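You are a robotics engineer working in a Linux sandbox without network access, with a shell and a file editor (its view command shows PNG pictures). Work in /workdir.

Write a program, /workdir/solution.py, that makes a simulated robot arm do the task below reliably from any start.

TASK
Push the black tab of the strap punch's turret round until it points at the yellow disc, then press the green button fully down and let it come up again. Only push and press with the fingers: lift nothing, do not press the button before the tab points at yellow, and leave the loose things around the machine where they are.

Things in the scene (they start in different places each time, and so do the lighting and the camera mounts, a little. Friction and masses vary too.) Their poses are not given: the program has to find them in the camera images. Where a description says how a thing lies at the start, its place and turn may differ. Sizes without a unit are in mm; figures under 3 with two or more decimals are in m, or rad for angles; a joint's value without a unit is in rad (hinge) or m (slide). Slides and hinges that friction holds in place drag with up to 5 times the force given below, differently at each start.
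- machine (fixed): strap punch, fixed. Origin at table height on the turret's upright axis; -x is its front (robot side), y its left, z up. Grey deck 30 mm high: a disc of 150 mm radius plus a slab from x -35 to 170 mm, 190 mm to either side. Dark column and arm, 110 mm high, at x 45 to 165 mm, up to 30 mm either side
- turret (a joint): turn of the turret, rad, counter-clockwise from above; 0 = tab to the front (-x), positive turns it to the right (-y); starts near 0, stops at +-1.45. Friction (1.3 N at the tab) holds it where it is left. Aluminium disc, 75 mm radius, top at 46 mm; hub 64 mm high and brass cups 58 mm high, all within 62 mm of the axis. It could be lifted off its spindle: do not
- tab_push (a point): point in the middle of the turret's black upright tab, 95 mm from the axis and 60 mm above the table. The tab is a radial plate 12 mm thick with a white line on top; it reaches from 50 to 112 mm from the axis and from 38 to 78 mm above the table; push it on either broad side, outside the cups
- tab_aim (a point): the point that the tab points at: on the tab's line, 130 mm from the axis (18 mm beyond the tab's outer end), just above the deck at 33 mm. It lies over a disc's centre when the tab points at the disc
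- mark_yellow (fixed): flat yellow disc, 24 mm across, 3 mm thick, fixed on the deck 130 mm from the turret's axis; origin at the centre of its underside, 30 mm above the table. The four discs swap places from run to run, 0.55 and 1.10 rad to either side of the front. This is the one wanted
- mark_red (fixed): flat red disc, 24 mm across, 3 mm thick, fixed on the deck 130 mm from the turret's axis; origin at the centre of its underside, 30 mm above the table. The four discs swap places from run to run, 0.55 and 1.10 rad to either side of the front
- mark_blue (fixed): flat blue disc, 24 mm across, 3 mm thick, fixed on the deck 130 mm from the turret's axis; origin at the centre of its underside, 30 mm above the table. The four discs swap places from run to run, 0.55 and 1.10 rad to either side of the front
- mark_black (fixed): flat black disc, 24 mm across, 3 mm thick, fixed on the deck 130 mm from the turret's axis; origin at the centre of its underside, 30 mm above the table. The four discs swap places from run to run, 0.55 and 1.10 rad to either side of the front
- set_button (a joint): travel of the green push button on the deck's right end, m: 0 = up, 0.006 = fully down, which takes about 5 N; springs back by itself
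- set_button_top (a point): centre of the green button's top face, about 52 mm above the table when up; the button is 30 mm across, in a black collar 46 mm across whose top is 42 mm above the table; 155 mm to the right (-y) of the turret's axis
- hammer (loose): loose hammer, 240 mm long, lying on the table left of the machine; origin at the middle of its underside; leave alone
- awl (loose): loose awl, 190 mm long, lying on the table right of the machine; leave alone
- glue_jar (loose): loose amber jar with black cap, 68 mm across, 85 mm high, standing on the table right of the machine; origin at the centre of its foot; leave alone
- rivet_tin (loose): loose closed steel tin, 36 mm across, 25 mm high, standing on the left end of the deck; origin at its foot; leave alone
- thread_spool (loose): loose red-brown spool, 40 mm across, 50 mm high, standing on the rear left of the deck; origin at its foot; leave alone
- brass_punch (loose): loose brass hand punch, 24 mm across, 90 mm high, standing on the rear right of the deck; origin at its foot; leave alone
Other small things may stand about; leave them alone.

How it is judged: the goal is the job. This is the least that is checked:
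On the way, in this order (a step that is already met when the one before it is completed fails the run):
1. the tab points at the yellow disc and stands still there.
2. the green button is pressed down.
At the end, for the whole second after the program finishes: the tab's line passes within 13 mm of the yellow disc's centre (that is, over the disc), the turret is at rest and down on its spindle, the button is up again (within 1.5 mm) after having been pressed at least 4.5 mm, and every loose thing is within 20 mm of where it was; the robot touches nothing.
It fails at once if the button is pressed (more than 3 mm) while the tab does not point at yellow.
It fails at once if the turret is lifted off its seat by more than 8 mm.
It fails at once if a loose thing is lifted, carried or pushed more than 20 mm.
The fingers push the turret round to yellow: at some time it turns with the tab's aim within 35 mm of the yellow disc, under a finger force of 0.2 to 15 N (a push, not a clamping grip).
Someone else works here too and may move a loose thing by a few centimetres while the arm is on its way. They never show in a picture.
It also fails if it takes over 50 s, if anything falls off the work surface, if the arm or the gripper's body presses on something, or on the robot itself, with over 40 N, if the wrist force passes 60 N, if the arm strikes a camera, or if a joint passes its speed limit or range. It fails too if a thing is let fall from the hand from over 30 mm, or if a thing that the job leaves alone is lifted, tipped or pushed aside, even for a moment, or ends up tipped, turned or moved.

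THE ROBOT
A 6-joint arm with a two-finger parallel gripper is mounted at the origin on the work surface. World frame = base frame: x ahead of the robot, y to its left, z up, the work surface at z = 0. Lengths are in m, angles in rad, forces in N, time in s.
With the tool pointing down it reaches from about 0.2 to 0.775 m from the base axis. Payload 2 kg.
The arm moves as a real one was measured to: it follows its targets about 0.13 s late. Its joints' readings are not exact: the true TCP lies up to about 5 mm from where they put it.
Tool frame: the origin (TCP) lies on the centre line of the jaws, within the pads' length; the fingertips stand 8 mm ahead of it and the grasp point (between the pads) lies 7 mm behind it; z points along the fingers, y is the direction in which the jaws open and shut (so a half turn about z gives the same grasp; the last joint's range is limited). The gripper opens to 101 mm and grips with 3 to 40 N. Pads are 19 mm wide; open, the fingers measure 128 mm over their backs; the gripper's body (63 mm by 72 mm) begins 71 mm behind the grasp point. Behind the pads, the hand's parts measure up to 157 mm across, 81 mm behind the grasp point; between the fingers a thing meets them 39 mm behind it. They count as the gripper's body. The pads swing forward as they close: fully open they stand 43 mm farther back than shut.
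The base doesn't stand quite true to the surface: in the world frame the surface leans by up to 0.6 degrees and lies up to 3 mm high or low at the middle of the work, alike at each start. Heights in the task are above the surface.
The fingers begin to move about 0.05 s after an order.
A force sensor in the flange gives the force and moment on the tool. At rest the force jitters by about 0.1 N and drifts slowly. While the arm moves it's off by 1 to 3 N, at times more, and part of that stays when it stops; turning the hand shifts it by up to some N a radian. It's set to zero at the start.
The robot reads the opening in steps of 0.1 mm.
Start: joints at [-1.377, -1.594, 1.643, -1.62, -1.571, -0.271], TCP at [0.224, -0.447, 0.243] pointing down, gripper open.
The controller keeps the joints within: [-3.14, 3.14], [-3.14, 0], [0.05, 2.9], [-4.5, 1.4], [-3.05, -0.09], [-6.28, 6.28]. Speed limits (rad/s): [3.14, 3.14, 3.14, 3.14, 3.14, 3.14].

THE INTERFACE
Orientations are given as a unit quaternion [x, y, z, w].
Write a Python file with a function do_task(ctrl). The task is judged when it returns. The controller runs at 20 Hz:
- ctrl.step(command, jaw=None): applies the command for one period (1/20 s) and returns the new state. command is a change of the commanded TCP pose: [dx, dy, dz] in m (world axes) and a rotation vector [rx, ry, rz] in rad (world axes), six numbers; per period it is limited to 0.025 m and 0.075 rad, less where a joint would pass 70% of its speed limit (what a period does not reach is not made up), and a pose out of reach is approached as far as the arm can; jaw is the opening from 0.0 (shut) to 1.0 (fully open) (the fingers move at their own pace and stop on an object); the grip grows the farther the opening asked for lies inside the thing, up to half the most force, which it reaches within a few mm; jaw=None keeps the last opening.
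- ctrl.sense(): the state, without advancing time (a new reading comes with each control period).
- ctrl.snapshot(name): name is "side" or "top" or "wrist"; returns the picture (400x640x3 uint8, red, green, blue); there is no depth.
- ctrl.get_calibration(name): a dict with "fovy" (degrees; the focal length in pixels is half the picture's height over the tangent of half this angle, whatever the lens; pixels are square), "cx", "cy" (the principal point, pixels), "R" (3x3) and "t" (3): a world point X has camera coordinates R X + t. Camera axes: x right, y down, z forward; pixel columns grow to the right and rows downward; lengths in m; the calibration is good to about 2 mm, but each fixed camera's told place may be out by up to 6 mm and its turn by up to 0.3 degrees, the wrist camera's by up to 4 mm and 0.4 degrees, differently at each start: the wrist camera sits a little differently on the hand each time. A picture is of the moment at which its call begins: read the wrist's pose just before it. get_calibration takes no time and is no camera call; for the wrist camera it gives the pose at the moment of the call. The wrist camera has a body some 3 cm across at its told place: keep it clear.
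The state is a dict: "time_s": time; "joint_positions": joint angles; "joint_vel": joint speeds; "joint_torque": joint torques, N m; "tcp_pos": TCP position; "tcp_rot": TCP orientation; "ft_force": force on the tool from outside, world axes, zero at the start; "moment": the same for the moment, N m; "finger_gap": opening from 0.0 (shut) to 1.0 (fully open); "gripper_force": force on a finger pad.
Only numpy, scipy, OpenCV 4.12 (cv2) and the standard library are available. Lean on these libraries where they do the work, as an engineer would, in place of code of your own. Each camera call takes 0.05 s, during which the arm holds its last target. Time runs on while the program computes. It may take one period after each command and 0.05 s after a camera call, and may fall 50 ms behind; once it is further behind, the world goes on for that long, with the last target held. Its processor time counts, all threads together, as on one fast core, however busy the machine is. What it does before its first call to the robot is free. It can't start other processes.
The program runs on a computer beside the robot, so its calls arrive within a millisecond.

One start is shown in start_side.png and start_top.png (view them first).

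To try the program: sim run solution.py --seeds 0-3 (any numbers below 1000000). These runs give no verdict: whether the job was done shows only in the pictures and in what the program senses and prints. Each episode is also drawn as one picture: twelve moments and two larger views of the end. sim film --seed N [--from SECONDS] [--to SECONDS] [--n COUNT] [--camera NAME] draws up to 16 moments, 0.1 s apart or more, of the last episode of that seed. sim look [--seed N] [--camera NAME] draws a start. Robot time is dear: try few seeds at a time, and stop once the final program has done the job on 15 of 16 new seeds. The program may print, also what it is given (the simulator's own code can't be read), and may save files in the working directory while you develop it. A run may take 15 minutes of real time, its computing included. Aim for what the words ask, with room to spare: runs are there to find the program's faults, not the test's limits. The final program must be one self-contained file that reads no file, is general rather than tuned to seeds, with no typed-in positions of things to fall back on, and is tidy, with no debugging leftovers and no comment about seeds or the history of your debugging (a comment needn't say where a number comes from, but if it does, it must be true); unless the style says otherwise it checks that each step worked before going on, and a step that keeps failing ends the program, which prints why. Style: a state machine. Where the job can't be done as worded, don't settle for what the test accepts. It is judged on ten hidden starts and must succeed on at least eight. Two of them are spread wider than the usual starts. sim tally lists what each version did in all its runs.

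View /workdir/start_side.png

View /workdir/start_top.png

```bash
cd /workdir; ls -la; sim --help; sim run --help; sim look --help; sim film --help; nproc; python3 -c "import cv2,scipy;print(cv2.__version__,scipy.__version__)"
```

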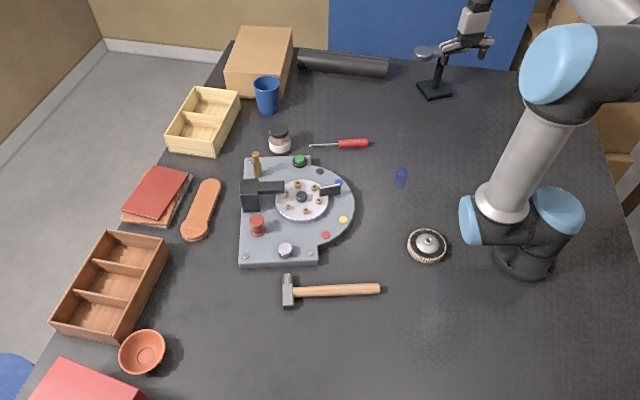

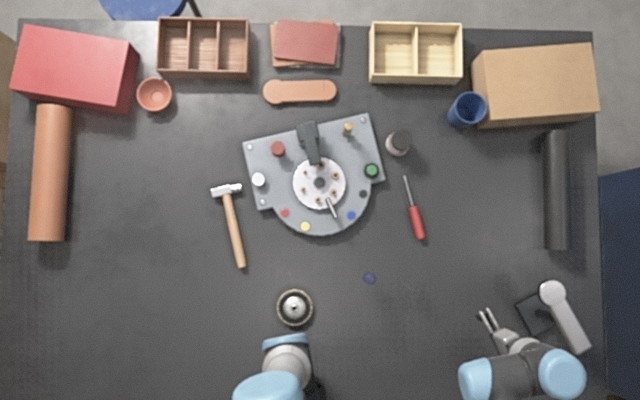

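```text
total 684
drwxr-xr-x  3 agent agent   4096 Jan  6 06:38 .
drwxr-xr-x 23 root  root    4096 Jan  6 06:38 ..
drwxr-xr-x  2 agent agent   4096 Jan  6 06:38 pics
-rw-r--r--  1 agent agent 339795 Jan  1  1970 start_side.png
-rw-r--r--  1 agent agent 345515 Jan  1  1970 start_top.png
usage: sim [-h] {run,look,film,tally} ...

positional arguments:
  {run,look,film,tally}

options:
  -h, --help            show this help message and exit
usage: sim run [-h] [--seeds SEEDS] [--film] program

positional arguments:
  program

options:
  -h, --help     show this help message and exit
  --seeds SEEDS
  --film
usage: sim look [-h] [--seed SEED] [--camera CAMERA]

options:
  -h, --help       show this help message and exit
  --seed SEED
  --camera CAMERA
usage: sim film [-h] [--seed SEED] [--from START] [--to STOP] [--n N]
                [--camera CAMERA]

options:
  -h, --help       show this help message and exit
  --seed SEED
  --from START
  --to STOP
  --n N
  --camera CAMERA
4
4.12.0 1.16.1
```

```bash
cd /workdir; mkdir -p d; cat > probe.py <<'E'
import numpy as np, cv2, pickle, time
def do_task(ctrl):
    s=ctrl.sense(); print(s)
    o={}
    for n in ("top","side","wrist"):
        c=ctrl.get_calibration(n); im=ctrl.snapshot(n); o[n]=(c,im); print(n,c)
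    o['s']=s
    pickle.dump(o,open('d/p%d.pkl'%(time.time()*1000%1e9),'wb'))
E
sim run probe.py --seeds 0; for s in 1 2 3 4 5 6; do sim look --seed $s --camera top; done; sim look --seed 0 --camera wrist; ls pics d
```

```text
seed 0: ran (1.45 s)
  peaks (forces smoothed over 0.04 s; joint_speed as a share of its limit): {'wrist_N': 0.02, 'joint_speed': 0.0}
  printed:
    {'time_s': 0.0, 'joint_positions': array([-1.377324, -1.593912,  1.643436, -1.620288, -1.5708  , -0.271344]), 'joint_vel': array([ 0.00111112, -0.00035831, -0.00184149, -0.00090817, -0.00114175,
           -0.00039564]), 'joint_torque': array([ 1.38660343e-01, -2.13630616e+01, -2.24861743e+01, -2.43961950e+00,
            4.82710031e-03,  1.97280755e-02]), 'tcp_pos': array([ 0.22411125, -0.44693492,  0.24298075]), 'tcp_rot': array([ 8.50957879e-01, -5.25233937e-01, -1.23239328e-05, -1.06183429e-05]), 'ft_force': array([0., 0., 0.]), 'moment': array([-3.77593775e-05, -5.31286504e-04,  3.21380732e-04]), 'gripper_force': 0.0, 'finger_gap': 1.0005357142857143}
    top {'fovy': 43.83522984111994, 'cx': 314.8865816927906, 'cy': 197.6940379782768, 'R': array([[-0.00733837, -0.9999711 ,  0.00198934],
           [-0.99598812,  0.00713168, -0.08920094],
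           [ 0.08918417, -0.00263595, -0.99601166]]), 't': array([-0.02848825,  0.57849234,  1.39829297])}
    side {'fovy': 50.116752541266074, 'cx': 314.70866590232157, 'cy': 201.7896110458206, 'R': array([[-0.97345724, -0.22812928,  0.01838571],
           [-0.18776197,  0.75009956, -0.63411048],
           [ 0.13086805, -0.62073157, -0.77302385]]), 't': array([0.55162932, 0.1700773 , 1.09576717])}
    wrist {'fovy': 66.45521289877237, 'cx': 316.8321599962939, 'cy': 201.51662641998115, 'R': array([[-0.89399305, -0.44807928,  0.00118221],
           [-0.40437989,  0.80793633,  0.42862081],
           [-0.19301125,  0.38270597, -0.9034837 ]]), 't': array([0.00927911, 0.36573191, 0.62479273])}
1 run
picture: /workdir/pics/look_1.png
picture: /workdir/pics/look_2.png
picture: /workdir/pics/look_3.png
picture: /workdir/pics/look_4.png
picture: /workdir/pics/look_5.png
picture: /workdir/pics/look_6.png
picture: /workdir/pics/look_7.png
d:
p217553440.pkl

pics:
look_1.png
look_2.png
look_3.png
look_4.png
look_5.png
look_6.png
look_7.png
```

```bash
cd /workdir; python3 -c "
import cv2,numpy as np
ims=[cv2.imread(f'pics/look_{i}.png') for i in range(1,7)];print(ims[0].shape)
cv2.imwrite('d/m.png',np.vstack([np.hstack(ims[i:i+2]) for i in (0,2,4)]))"
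```

View /workdir/d/m.png

View /workdir/pics/look_7.png

```text
(400, 640, 3)
```

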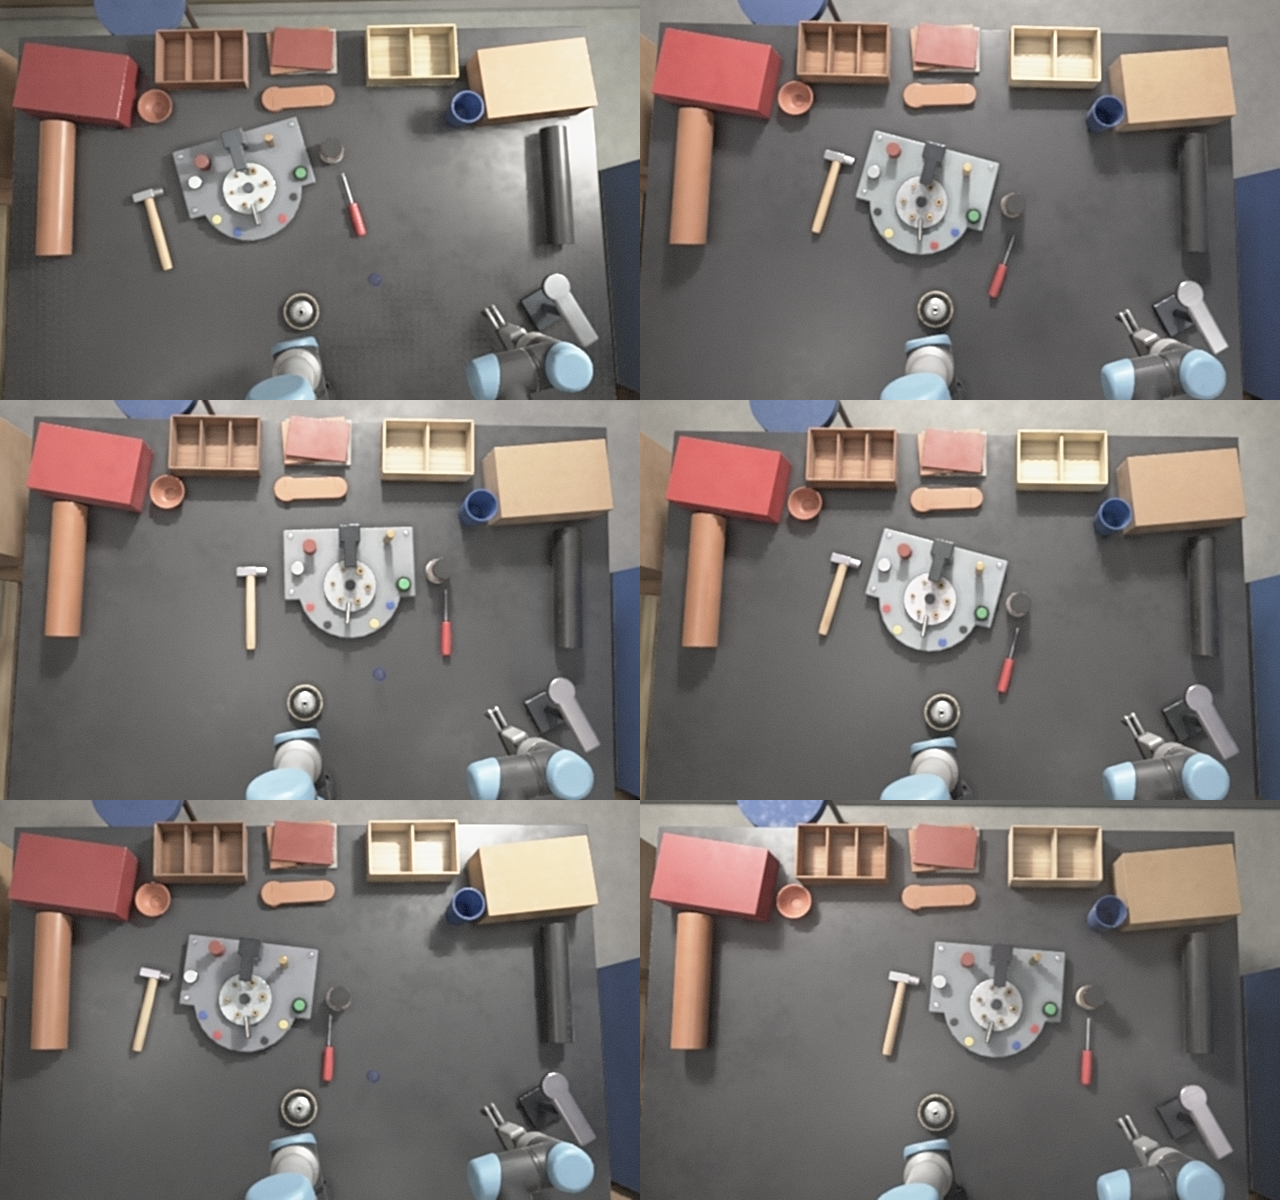

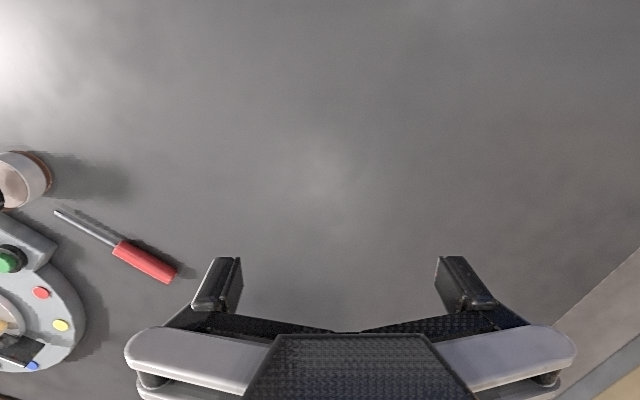

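```bash
cd /workdir; python3 -c "
import pickle,glob,numpy as np,cv2
from scipy.spatial.transform import Rotation as Ro
np.set_printoptions(precision=4,suppress=True)
o=pickle.load(open(glob.glob('d/p*.pkl')[0],'rb'))
s=o['s'];T=Ro.from_quat(s['tcp_rot']).as_matrix();print(T)
for n in ('top','side','wrist'):
    c=o[n][0];print(n,-c['R'].T@c['t'])
c=o['wrist'][0];print(T.T@(-c['R'].T@c['t']-s['tcp_pos']));print(T.T@c['R'].T)
a=cv2.resize(o['top'][1][90:270,200:440,::-1],None,fx=4,fy=4,interpolation=cv2.INTER_CUBIC)
cv2.imwrite('d/m.png',a)
"
```

View /workdir/d/m.png

```text
[[ 0.4483 -0.8939 -0.    ]
 [-0.8939 -0.4483  0.    ]
 [-0.     -0.     -1.    ]]
top [ 0.4513 -0.0289  1.4444]
side [0.4255 0.6784 0.9448]
wrist [ 0.2768 -0.5304  0.4077]
[ 0.0983 -0.0097 -0.1647]
[[-0.0002 -0.9035 -0.4286]
 [ 1.     -0.0007  0.001 ]
 [-0.0012 -0.4286  0.9035]]
```

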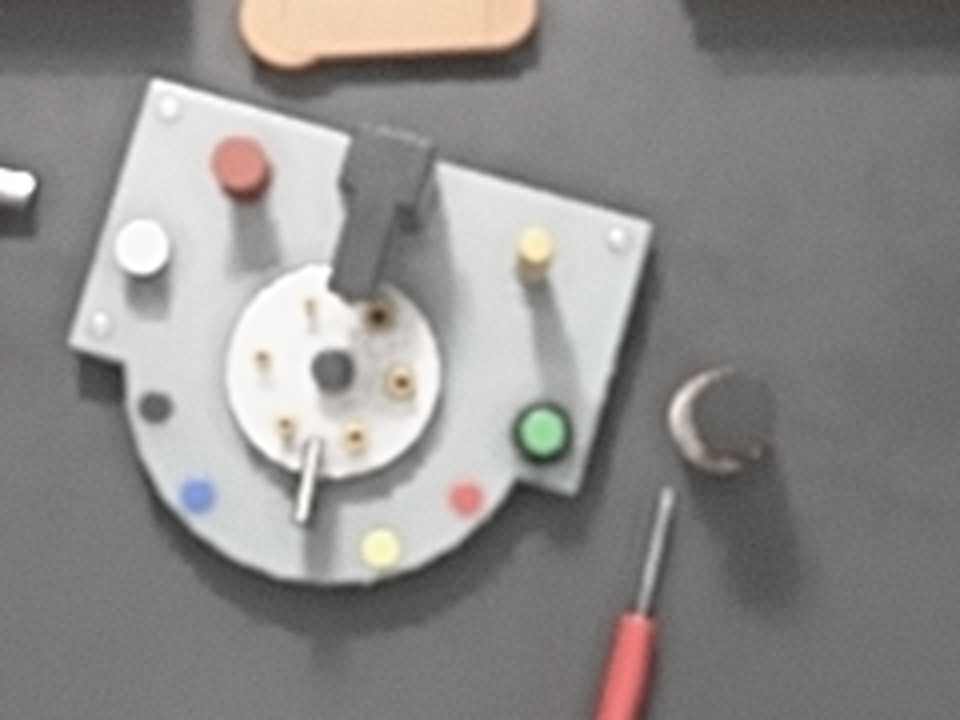

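```bash
cd /workdir; cat > probe.py <<'E'
import numpy as np, cv2, pickle, time
from scipy.spatial.transform import Rotation as Ro
def back(c,uv,z):
    f=200/np.tan(np.radians(c['fovy'])/2)
    d=c['R'].T@np.array([(uv[0]-c['cx'])/f,(uv[1]-c['cy'])/f,1]); o=-c['R'].T@c['t']
    return o+d*(z-o[2])/d[2]
def do_task(ctrl):
    out=[]
    def snap(n):
        c=ctrl.get_calibration(n); s=ctrl.sense(); out.append((n,c,ctrl.snapshot(n),s))
    snap('top'); c=out[0][1]
    ax=back(c,(283,182.3),.055); b=back(c,(335.3,197.7),.052); print(ax,b,np.linalg.norm(ax-b))
    d=[back(c,(200+u/4-.4,90+v/4-.4),.033) for u,v in((155,407),(198,495),(381,548),(465,497))]; print(d)
    v=d[0]-d[3]+d[1]-d[2]; yaw=np.arctan2(v[1],v[0])-np.pi/2; print(yaw)
    cur=np.r_[ctrl.sense()['tcp_pos'],-1.106]
    def go(x,y,z,h,jaw,T):
        p=ax[:2]+Ro.from_euler('z',yaw).as_matrix()[:2,:2]@[x,y]
        g=np.r_[p,z,h+yaw]; a=cur.copy(); n=int(T*20)
        for i in range(1,n+1):
            q=a+(g-a)*(1-np.cos(np.pi*i/n))/2; e=q-cur; cur[:]=q
            ctrl.step([*e[:3],0,0,e[3]],jaw)
        for i in range(8): s=ctrl.step([0]*6,jaw)
        print(cur,s['tcp_pos'],s['joint_positions'],s['ft_force'],s['finger_gap'])
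    go(-.03,0,.22,-np.pi,1,3.5); snap('wrist')
    go(-.03,0,.16,-np.pi,0,1); snap('wrist'); snap('side')
    go(-.09,0,.12,-np.pi,0,1); snap('wrist')
    go(0,-.155,.16,-np.pi/2,0,2); snap('wrist')
    go(0,-.155,.09,-np.pi/2,0,1); snap('wrist'); snap('side')
    pickle.dump(out,open('d/q.pkl','wb'))
E
sim run probe.py --seeds 0; python3 -c "
import pickle,cv2,numpy as np
o=pickle.load(open('d/q.pkl','rb'));ims=[x[2][:,:,::-1] for x in o]
cv2.imwrite('d/m.png',np.vstack([np.hstack(ims[i:i+2]) for i in (0,2,4,6)]))"
```

View /workdir/d/m.png

```text
seed 0: ran (12.2 s)
  peaks (forces smoothed over 0.04 s; joint_speed as a share of its limit): {'wrist_N': 0.37, 'joint_speed': 0.54}
  printed:
    [0.61979274 0.05679518 0.055     ] [ 0.57550395 -0.09002517  0.052     ] 0.15338418974874435
    [array([0.59736899, 0.18556703, 0.033     ]), array([0.53430126, 0.15462431, 0.033     ]), array([0.4957444 , 0.02475867, 0.033     ]), array([ 0.53150813, -0.03506251,  0.033     ])]
    -0.2895427107545667
    [ 0.5910415   0.0653606   0.22       -3.43113536] [0.59105756 0.06533819 0.22000473] [-0.117192 -1.36038   1.44498  -1.655388 -1.5708    3.313932] [  2.89640653 -14.91028838  -0.70021266] 1.0005357142857143
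    [ 0.5910415   0.0653606   0.16       -3.43113536] [0.59105555 0.0653603  0.15999082] [-0.117168 -1.33788   1.57224  -1.8051   -1.570776  3.313956] [  2.82223075 -14.6305783    0.052623  ] -0.0
    [ 0.53353903  0.08249144  0.12       -3.43113536] [0.53355941 0.08249249 0.12000112] [-0.097428 -1.437732  1.799508 -1.932552 -1.570788  3.333684] [  3.01972341 -14.48216232   0.10160481] -0.0
    [ 0.57553807 -0.09175288  0.16       -1.86033904] [ 0.57555888 -0.09175687  0.16001622] [-0.390072 -1.36572   1.606776 -1.811856 -1.570812  1.470312] [ 4.68963026 -3.06427446 -0.26914642] -0.0
    [ 0.57553807 -0.09175288  0.09       -1.86033904] [ 0.5755353  -0.09178083  0.09001481] [-0.39012  -1.312356  1.728252 -1.986672 -1.570824  1.47024 ] [ 4.86384984 -2.8071326   0.04044312] -0.0
seed 0 drawn, picture: /workdir/pics/film_2_0.png
1 run
```

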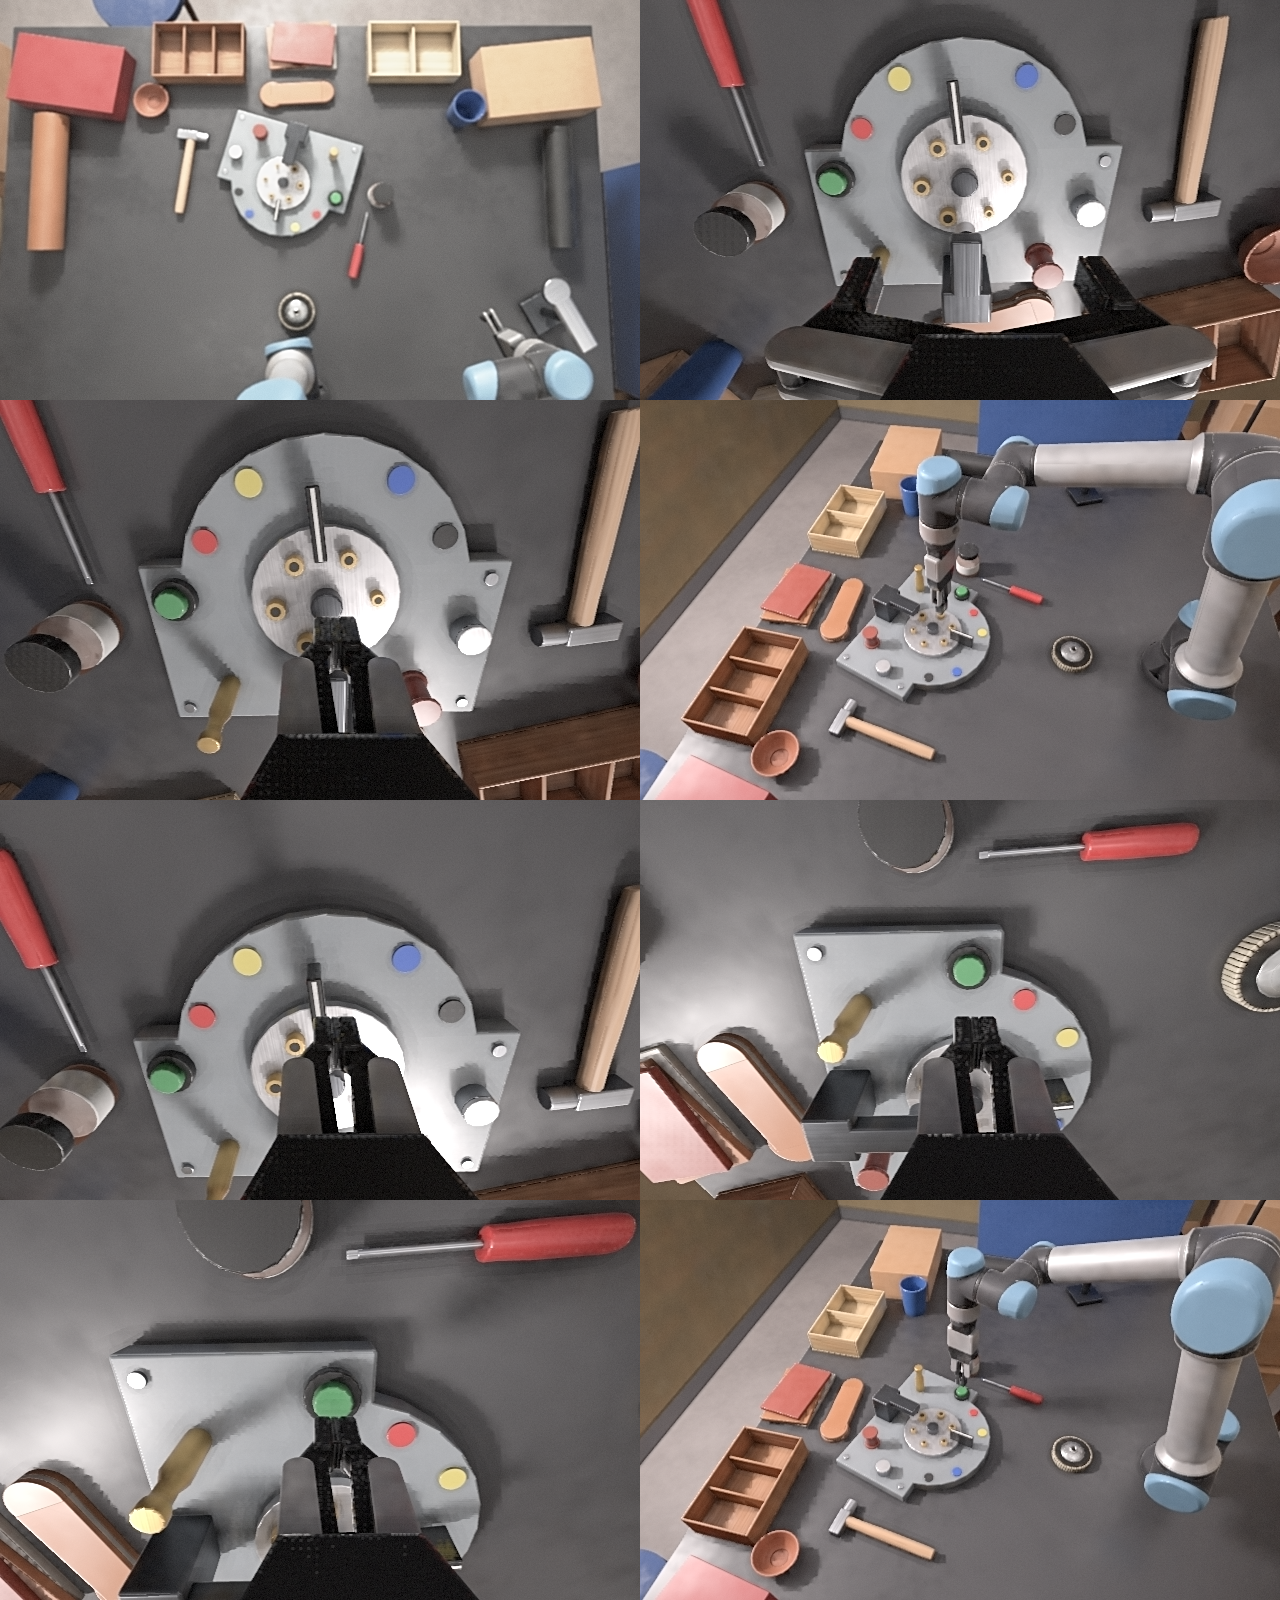

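```bash
cd /workdir; cat > solution.py <<'E'
"""Push the strap punch's tab round to the yellow disc, then press the green button.

The top camera finds the machine roughly and the wrist camera measures it. The shut fingers push
the tab along an arc, the wrist camera checks the result, and the button is pressed by feel.
Lengths are in m, angles in rad, forces in N.
"""
from dataclasses import dataclass
from itertools import permutations

import cv2
import numpy as np
from scipy.ndimage import map_coordinates, maximum_filter
from scipy.optimize import least_squares
from scipy.spatial.transform import Rotation

# The machine, in its own frame.
DISC_ANGLES = np.array([-1.10, -0.55, 0.55, 1.10])
DISC_COLOURS = ("yellow", "red", "blue", "black")
DISC_ORBIT = 0.130
DISC_RADIUS = 0.012
DISC_TOP = 0.033
BUTTON = np.array([0.0, -0.155, 0.052])
BUTTON_RADIUS = 0.015
BUTTON_TRAVEL = 0.006
TAB_TOP = 0.078
TAB_HALF_THICKNESS = 0.006
TURRET_STOP = 1.45

# The shut hand.
TIP_AHEAD = 0.008
FINGERS_HALF_WIDTH = 0.012

# Vision.
SEARCH_CENTRE = (0.55, 0.0)
SEARCH_HALF_SIZE = 0.55
MIN_COLOUR_CONTRAST = 5.0
MIN_LINE_CONTRAST = 25.0

# Motion. Heights are those of the TCP above the table.
PERIOD = 0.05
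TRAVEL_SPEED = 0.25
NEAR_SPEED = 0.08
PUSH_SPEED = 0.05
TURN_SPEED = 1.0
SURVEY_POINT = (-0.03, 0.0, 0.20)
CLEAR_HEIGHT = 0.125
PUSH_HEIGHT = 0.066
PUSH_RADIUS = 0.095
APPROACH_GAP = 0.014
AIM_TOLERANCE = 0.004
BUMP_FORCE = 12.0
PUSH_FORCE_LIMIT = 25.0

# Pressing.
PRESS_GAP = 0.010
PRESS_SPEED = 0.007
STOP_FORCE = 11.0

MAX_TRIES = {"locate": 3, "survey": 3, "push": 4, "press": 2}


class StepFailed(Exception):
    """A step did not do what it should."""


def wrap(angle):
    return (angle + np.pi) % (2 * np.pi) - np.pi


def on_turret(angle, radius, height, sideways=0.0):
    """Machine-frame points on a ray of the turret; sideways is towards growing angle."""
    c, s = np.cos(angle), np.sin(angle)
    parts = np.broadcast_arrays(-radius * c + sideways * s, -radius * s - sideways * c, height)
    return np.stack(parts, axis=-1)


@dataclass
class Machine:
    """Pose of the machine in the world, and the order of its discs."""
    origin: np.ndarray
    yaw: float
    colours: tuple

    def to_world(self, points):
        turn = Rotation.from_euler("z", self.yaw).as_matrix()
        return np.asarray(points) @ turn.T + self.origin

    def hand_pose(self, point, heading):
        """World (x, y, z, heading) of a hand pose given in the machine's frame."""
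        return np.append(self.to_world(point), self.yaw + heading)

    @property
    def yellow_angle(self):
        return DISC_ANGLES[self.colours.index("yellow")]


# ---------------------------------------------------------------- vision

class View:
    """One picture with its calibration."""

    def __init__(self, ctrl, name):
        self.calibration = ctrl.get_calibration(name)
        self.image = ctrl.snapshot(name)

    def project(self, points):
        cal = self.calibration
        focal = self.image.shape[0] / 2 / np.tan(np.radians(cal["fovy"]) / 2)
        cam = points @ np.asarray(cal["R"]).T + cal["t"]
        return focal * cam[..., :2] / cam[..., 2:] + (cal["cx"], cal["cy"])

    def sample(self, points):
        """Colours at a two-dimensional array of world points."""
        pixels = self.project(points).astype(np.float32)
        return cv2.remap(self.image, pixels, None, cv2.INTER_LINEAR, borderMode=cv2.BORDER_REPLICATE)


class SpotMap:
    """How much a round spot of each colour stands out at each point of a level square."""

    def __init__(self, view, centre, half_size, cell, radius):
        steps = np.arange(-half_size, half_size + cell / 2, cell)
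        self.points = np.stack(np.meshgrid(steps, steps, [0.0], indexing="ij"), -1)[:, :, 0] + centre
        self.cell = cell
        reach = int(1.4 * radius / cell) + 1
        distance = cell * np.hypot(*np.mgrid[-reach:reach + 1, -reach:reach + 1])
        spot = np.clip((radius - distance) / cell + 0.5, 0, 1)
        ring = np.clip((1.4 * radius - distance) / cell + 0.5, 0, 1) - spot
        lab = cv2.cvtColor(view.sample(self.points), cv2.COLOR_RGB2Lab).astype(np.float32)
        light, a, b = cv2.split(cv2.filter2D(lab, -1, spot / spot.sum() - ring / ring.sum()))
        self.contrast = {
            "yellow": b - 0.7 * np.abs(a),
            "red": a,
            "blue": -b,
            "black": -0.4 * light - np.hypot(a, b),
            "green": -a,
        }

    def at(self, colour, points):
        index = (points[..., :2] - self.points[0, 0, :2]) / self.cell
        return map_coordinates(self.contrast[colour], np.moveaxis(index, -1, 0), order=1)

    def peaks(self, colour, count):
        """The strongest spots of a colour, strongest first."""
        contrast = self.contrast[colour]
        found = (contrast == maximum_filter(contrast, 9)) & (contrast > MIN_COLOUR_CONTRAST)
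        return self.points[found][np.argsort(-contrast[found])[:count]]


def search_machine(view, centre, half_size):
    """Rough pose: the green spot and turn that best explain the four discs."""
    discs = SpotMap(view, (*centre, DISC_TOP), half_size, 0.002, DISC_RADIUS)
    buttons = SpotMap(view, (*centre, BUTTON[2]), half_size, 0.002, BUTTON_RADIUS)
    yaws = np.arange(-np.pi, np.pi, 0.01)
    turns = Rotation.from_euler("z", yaws[:, None]).as_matrix()
    from_button = (on_turret(DISC_ANGLES, DISC_ORBIT, DISC_TOP) - BUTTON) @ turns.transpose(0, 2, 1)
    best_score, best = 0.0, None
    for button in buttons.peaks("green", 6):
        evidence = {c: np.sqrt(np.maximum(discs.at(c, button + from_button), 0)) for c in DISC_COLOURS}
        for colours in permutations(DISC_COLOURS):
            score = sum(evidence[c][:, slot] for slot, c in enumerate(colours))
            i = score.argmax()
            if score[i] > best_score:
                best_score, best = score[i], Machine(button - turns[i] @ BUTTON, yaws[i], colours)
    if best is None:
        raise StepFailed("no green button in sight")
    return best


def find_machine(view, centre, half_size, fit_height):
    """Machine pose fitted to the centres of the discs and the button."""
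    rough = search_machine(view, centre, half_size)
    landmarks = [(c, on_turret(a, DISC_ORBIT, DISC_TOP), DISC_RADIUS)
                 for c, a in zip(rough.colours, DISC_ANGLES)] + [("green", BUTTON, BUTTON_RADIUS)]
    model, seen = [], []
    for colour, point, radius in landmarks:
        expected = rough.to_world(point)
        peaks = SpotMap(view, expected, 0.03, 0.0005, radius).peaks(colour, 1)
        if len(peaks) and np.linalg.norm(peaks[0] - expected) < 0.012:
            model.append(point)
            seen.append(peaks[0])
    if len(seen) < 4:
        raise StepFailed(f"only {len(seen)} of the machine's 5 coloured marks are in sight")
    pixels = view.project(np.array(seen))

    def posed(p):
        return Machine(np.array([p[0], p[1], p[3] if fit_height else 0.0]), p[2], rough.colours)

    fit = least_squares(lambda p: (view.project(posed(p).to_world(model)) - pixels).ravel(),
                        [*rough.origin[:2], rough.yaw, 0.0], loss="soft_l1")
    machine = posed(fit.x)
    if np.abs(fit.fun).max() > 4.0 or abs(machine.origin[2]) > 0.02:
        raise StepFailed("the coloured marks do not fit the machine's layout")
    print("DBG fit", np.round(fit.x, 4), np.round(fit.fun, 1), rough.colours)
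    return machine


def find_tab(view, machine):
    """Turn of the turret: the ray on which a white line runs between two dark borders."""
    angles = np.arange(-TURRET_STOP - 0.05, TURRET_STOP + 0.05, 0.002)
    radii = np.linspace(0.060, 0.106, 24)

    def brightness(sideways):
        points = machine.to_world(on_turret(angles[:, None], radii, TAB_TOP, sideways))
        return view.sample(points).min(axis=-1).astype(np.float32)

    line = (brightness(-0.0007) + brightness(0.0007)) / 2
    borders = np.maximum(brightness(-0.004), brightness(0.004))
    contrast = (line - borders).mean(axis=1)
    peak = contrast.argmax()
    print("DBG tab", angles[peak], contrast[peak], contrast[np.abs(angles - angles[peak]) > 0.08].max())
    if contrast[peak] < MIN_LINE_CONTRAST:
        raise StepFailed("the tab's white line is not in sight")
    near = np.abs(angles - angles[peak]) < 0.04
    return np.average(angles[near], weights=np.maximum(contrast[near] - contrast[peak] / 2, 0))
E
cat > off.py <<'E'
import pickle,sys,time,numpy as np,cv2
from solution import *
class C:
    def __init__(s,c,i): s.c,s.i=c,i
    def get_calibration(s,n): return s.c
    def snapshot(s,n): return s.i
o=pickle.load(open('d/q.pkl','rb'))
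t=time.process_time();m=find_machine(View(C(*o[0][1:3]),''),SEARCH_CENTRE,SEARCH_HALF_SIZE,False);print(time.process_time()-t)
for k in (1,2,4):
    v=View(C(*o[k][1:3]),'');t=time.process_time();w=find_machine(v,m.origin[:2],.22,True);print(find_tab(v,w),time.process_time()-t)
    if k==1:
        g=np.arange(-.2,.2,.0005);P=np.stack(np.meshgrid(-g,-g,[.078],indexing='ij'),-1)[:,:,0]
        cv2.imwrite('d/m.png',v.sample(w.to_world(P))[:,:,::-1])
for i in range(1,7):
    find_machine(View(C(o[0][1],cv2.imread(f'pics/look_{i}.png')[:,:,::-1].copy()),''),SEARCH_CENTRE,SEARCH_HALF_SIZE,False)
E
python3 off.py
```

View /workdir/d/m.png

```text
DBG fit [ 0.6203  0.0582 -0.2926  0.    ] [-0.3 -0.1  0.1  0.1  0.  -0.1  0.1  0.1  0.1 -0. ] ('black', 'blue', 'yellow', 'red')
1.2714299789999999
DBG fit [ 6.219e-01  5.500e-02 -2.710e-01 -2.000e-04] [-0.1 -0.1 -0.   0.   0.4 -0.1 -0.3  0.1] ('black', 'blue', 'yellow', 'red')
DBG tab 0.09400000000000142 160.60417 2.4375
0.09534996840339152 0.26233008700000005
DBG fit [ 6.219e-01  5.550e-02 -2.710e-01 -2.000e-04] [-0.1 -0.1 -0.   0.   0.5 -0.1 -0.4  0.1] ('black', 'blue', 'yellow', 'red')
DBG tab 0.09400000000000142 150.9375 2.5625
0.09580239751731594 0.24959135499999974
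DBG fit [ 0.6223  0.0571 -0.2695  0.0011] [ 0.1  0.1 -0.3 -0.   0.2  0.  -0.  -0.1] ('black', 'blue', 'yellow', 'red')
DBG tab 0.09000000000000141 60.125 16.0625
0.09375887732120465 0.2563965920000002
DBG fit [0.6069 0.1556 0.2799 0.    ] [-1.   0.2 -0.7  0.4  0.2  0.3  0.7 -0.3  0.6 -0.8] ('yellow', 'blue', 'red', 'black')
DBG fit [ 0.5673  0.0635 -0.2658  0.    ] [-0.9 -0.3 -0.6  0.1  0.2  0.4  0.5  0.1  0.7 -0.2] ('black', 'yellow', 'red', 'blue')
DBG fit [ 0.6126 -0.1309  0.0164  0.    ] [-0.8 -0.1 -0.7  0.3  0.2  0.1  0.4  0.1  0.7 -0.4] ('red', 'black', 'yellow', 'blue')
DBG fit [ 0.576   0.0395 -0.2733  0.    ] [-1.3 -0.2 -1.  -0.   0.2  0.4  0.8 -0.1  1.  -0.1] ('red', 'yellow', 'blue', 'black')
DBG fit [ 0.5759  0.1654 -0.1259  0.    ] [-0.5 -0.1 -0.4  0.1  0.3  0.   0.2 -0.1  0.3  0. ] ('blue', 'red', 'black', 'yellow')
DBG fit [ 0.558  -0.1468 -0.0893  0.    ] [-0.6  0.1 -0.   0.2  0.1 -0.   0.4 -0.3] ('black', 'yellow', 'blue', 'red')
```

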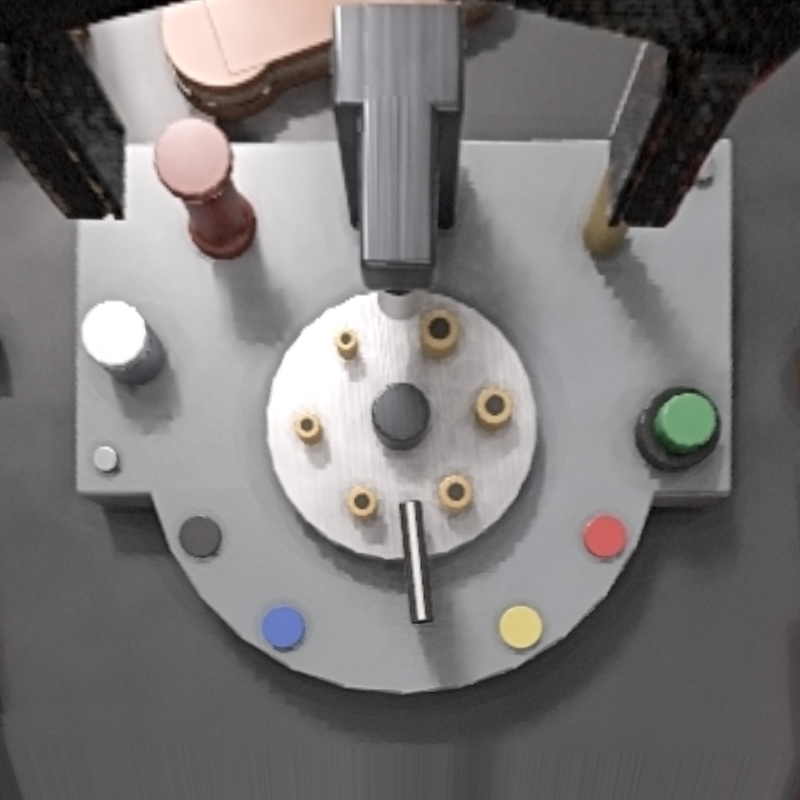

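```bash
cd /workdir; cat > off2.py <<'E'
exec(open('off.py').read().split("t=time")[0])
np.set_printoptions(precision=4,suppress=True)
for k in (0,1,2,4):
    v=View(C(*o[k][1:3]),'');r=search_machine(v,(.62,.06),.22);print(k,r)
    L=[(c, on_turret(a, DISC_ORBIT, DISC_TOP), DISC_RADIUS) for c, a in zip(r.colours, DISC_ANGLES)] + [("green", BUTTON, BUTTON_RADIUS)]
    for c,p,rad in L:
        e=r.to_world(p);S=SpotMap(v,e,.03,.0005,rad);pk=S.peaks(c,2);print(c,pk[:,:2].ravel(),(pk-e)[:,:2].ravel(),S.at(c,pk))
E
python3 off2.py
```

```text
0 Machine(origin=array([0.6206, 0.0585, 0.    ]), yaw=np.float64(-0.29159265358985387), colours=('black', 'blue', 'yellow', 'red'))
black [0.5969 0.1854 0.6139 0.2164] [-0.0005 -0.001   0.0165  0.03  ] [26.2721  0.    ]
blue [0.5339 0.1554] [0. 0.] [14.5652]
yellow [0.4944 0.0252] [-0.0005  0.    ] [8.1523]
red [ 0.5308 -0.0356] [0. 0.] [15.1307]
green [ 0.5755 -0.09  ] [-0.0005  0.    ] [13.0297]
1 Machine(origin=array([0.6216, 0.0553, 0.    ]), yaw=np.float64(-0.2715926535898543), colours=('black', 'blue', 'yellow', 'red'))
black [0.6129 0.2127 0.5954 0.1822] [ 0.017   0.03   -0.0005 -0.0005] [ 0.   21.69]
blue [0.5335 0.1505] [0.0005 0.    ] [27.2029]
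yellow [0.4971 0.0191] [ 0.0005 -0.0005] [24.8618]
red [ 0.5342 -0.0415] [ 0.0005 -0.001 ] [30.1405]
green [ 0.5805 -0.094 ] [0.0005 0.    ] [18.0598]
2 Machine(origin=array([0.6216, 0.0553, 0.    ]), yaw=np.float64(-0.2715926535898543), colours=('black', 'blue', 'yellow', 'red'))
black [0.6129 0.2127 0.5949 0.1822] [ 0.017   0.03   -0.001  -0.0005] [ 0.     20.2349]
blue [0.5335 0.151 ] [0.0005 0.0005] [27.6978]
yellow [0.4966 0.0196] [0. 0.] [25.6676]
red [ 0.5342 -0.041 ] [ 0.0005 -0.0005] [30.8779]
green [ 0.5805 -0.0935] [0.0005 0.0005] [17.576]
4 Machine(origin=array([0.6221, 0.0557, 0.    ]), yaw=np.float64(-0.2615926535898545), colours=('black', 'blue', 'yellow', 'red'))
black [0.6066 0.2129 0.5931 0.1834] [ 0.0115  0.03   -0.002   0.0005] [ 0.     17.3266]
blue [0.5341 0.152 ] [0.0015 0.002 ] [27.486]
yellow [0.4975 0.0208] [0.    0.002] [25.9475]
red [ 0.5352 -0.0399] [0.    0.001] [31.1421]
green [ 0.5815 -0.0935] [-0.0005  0.0005] [17.1754]
```

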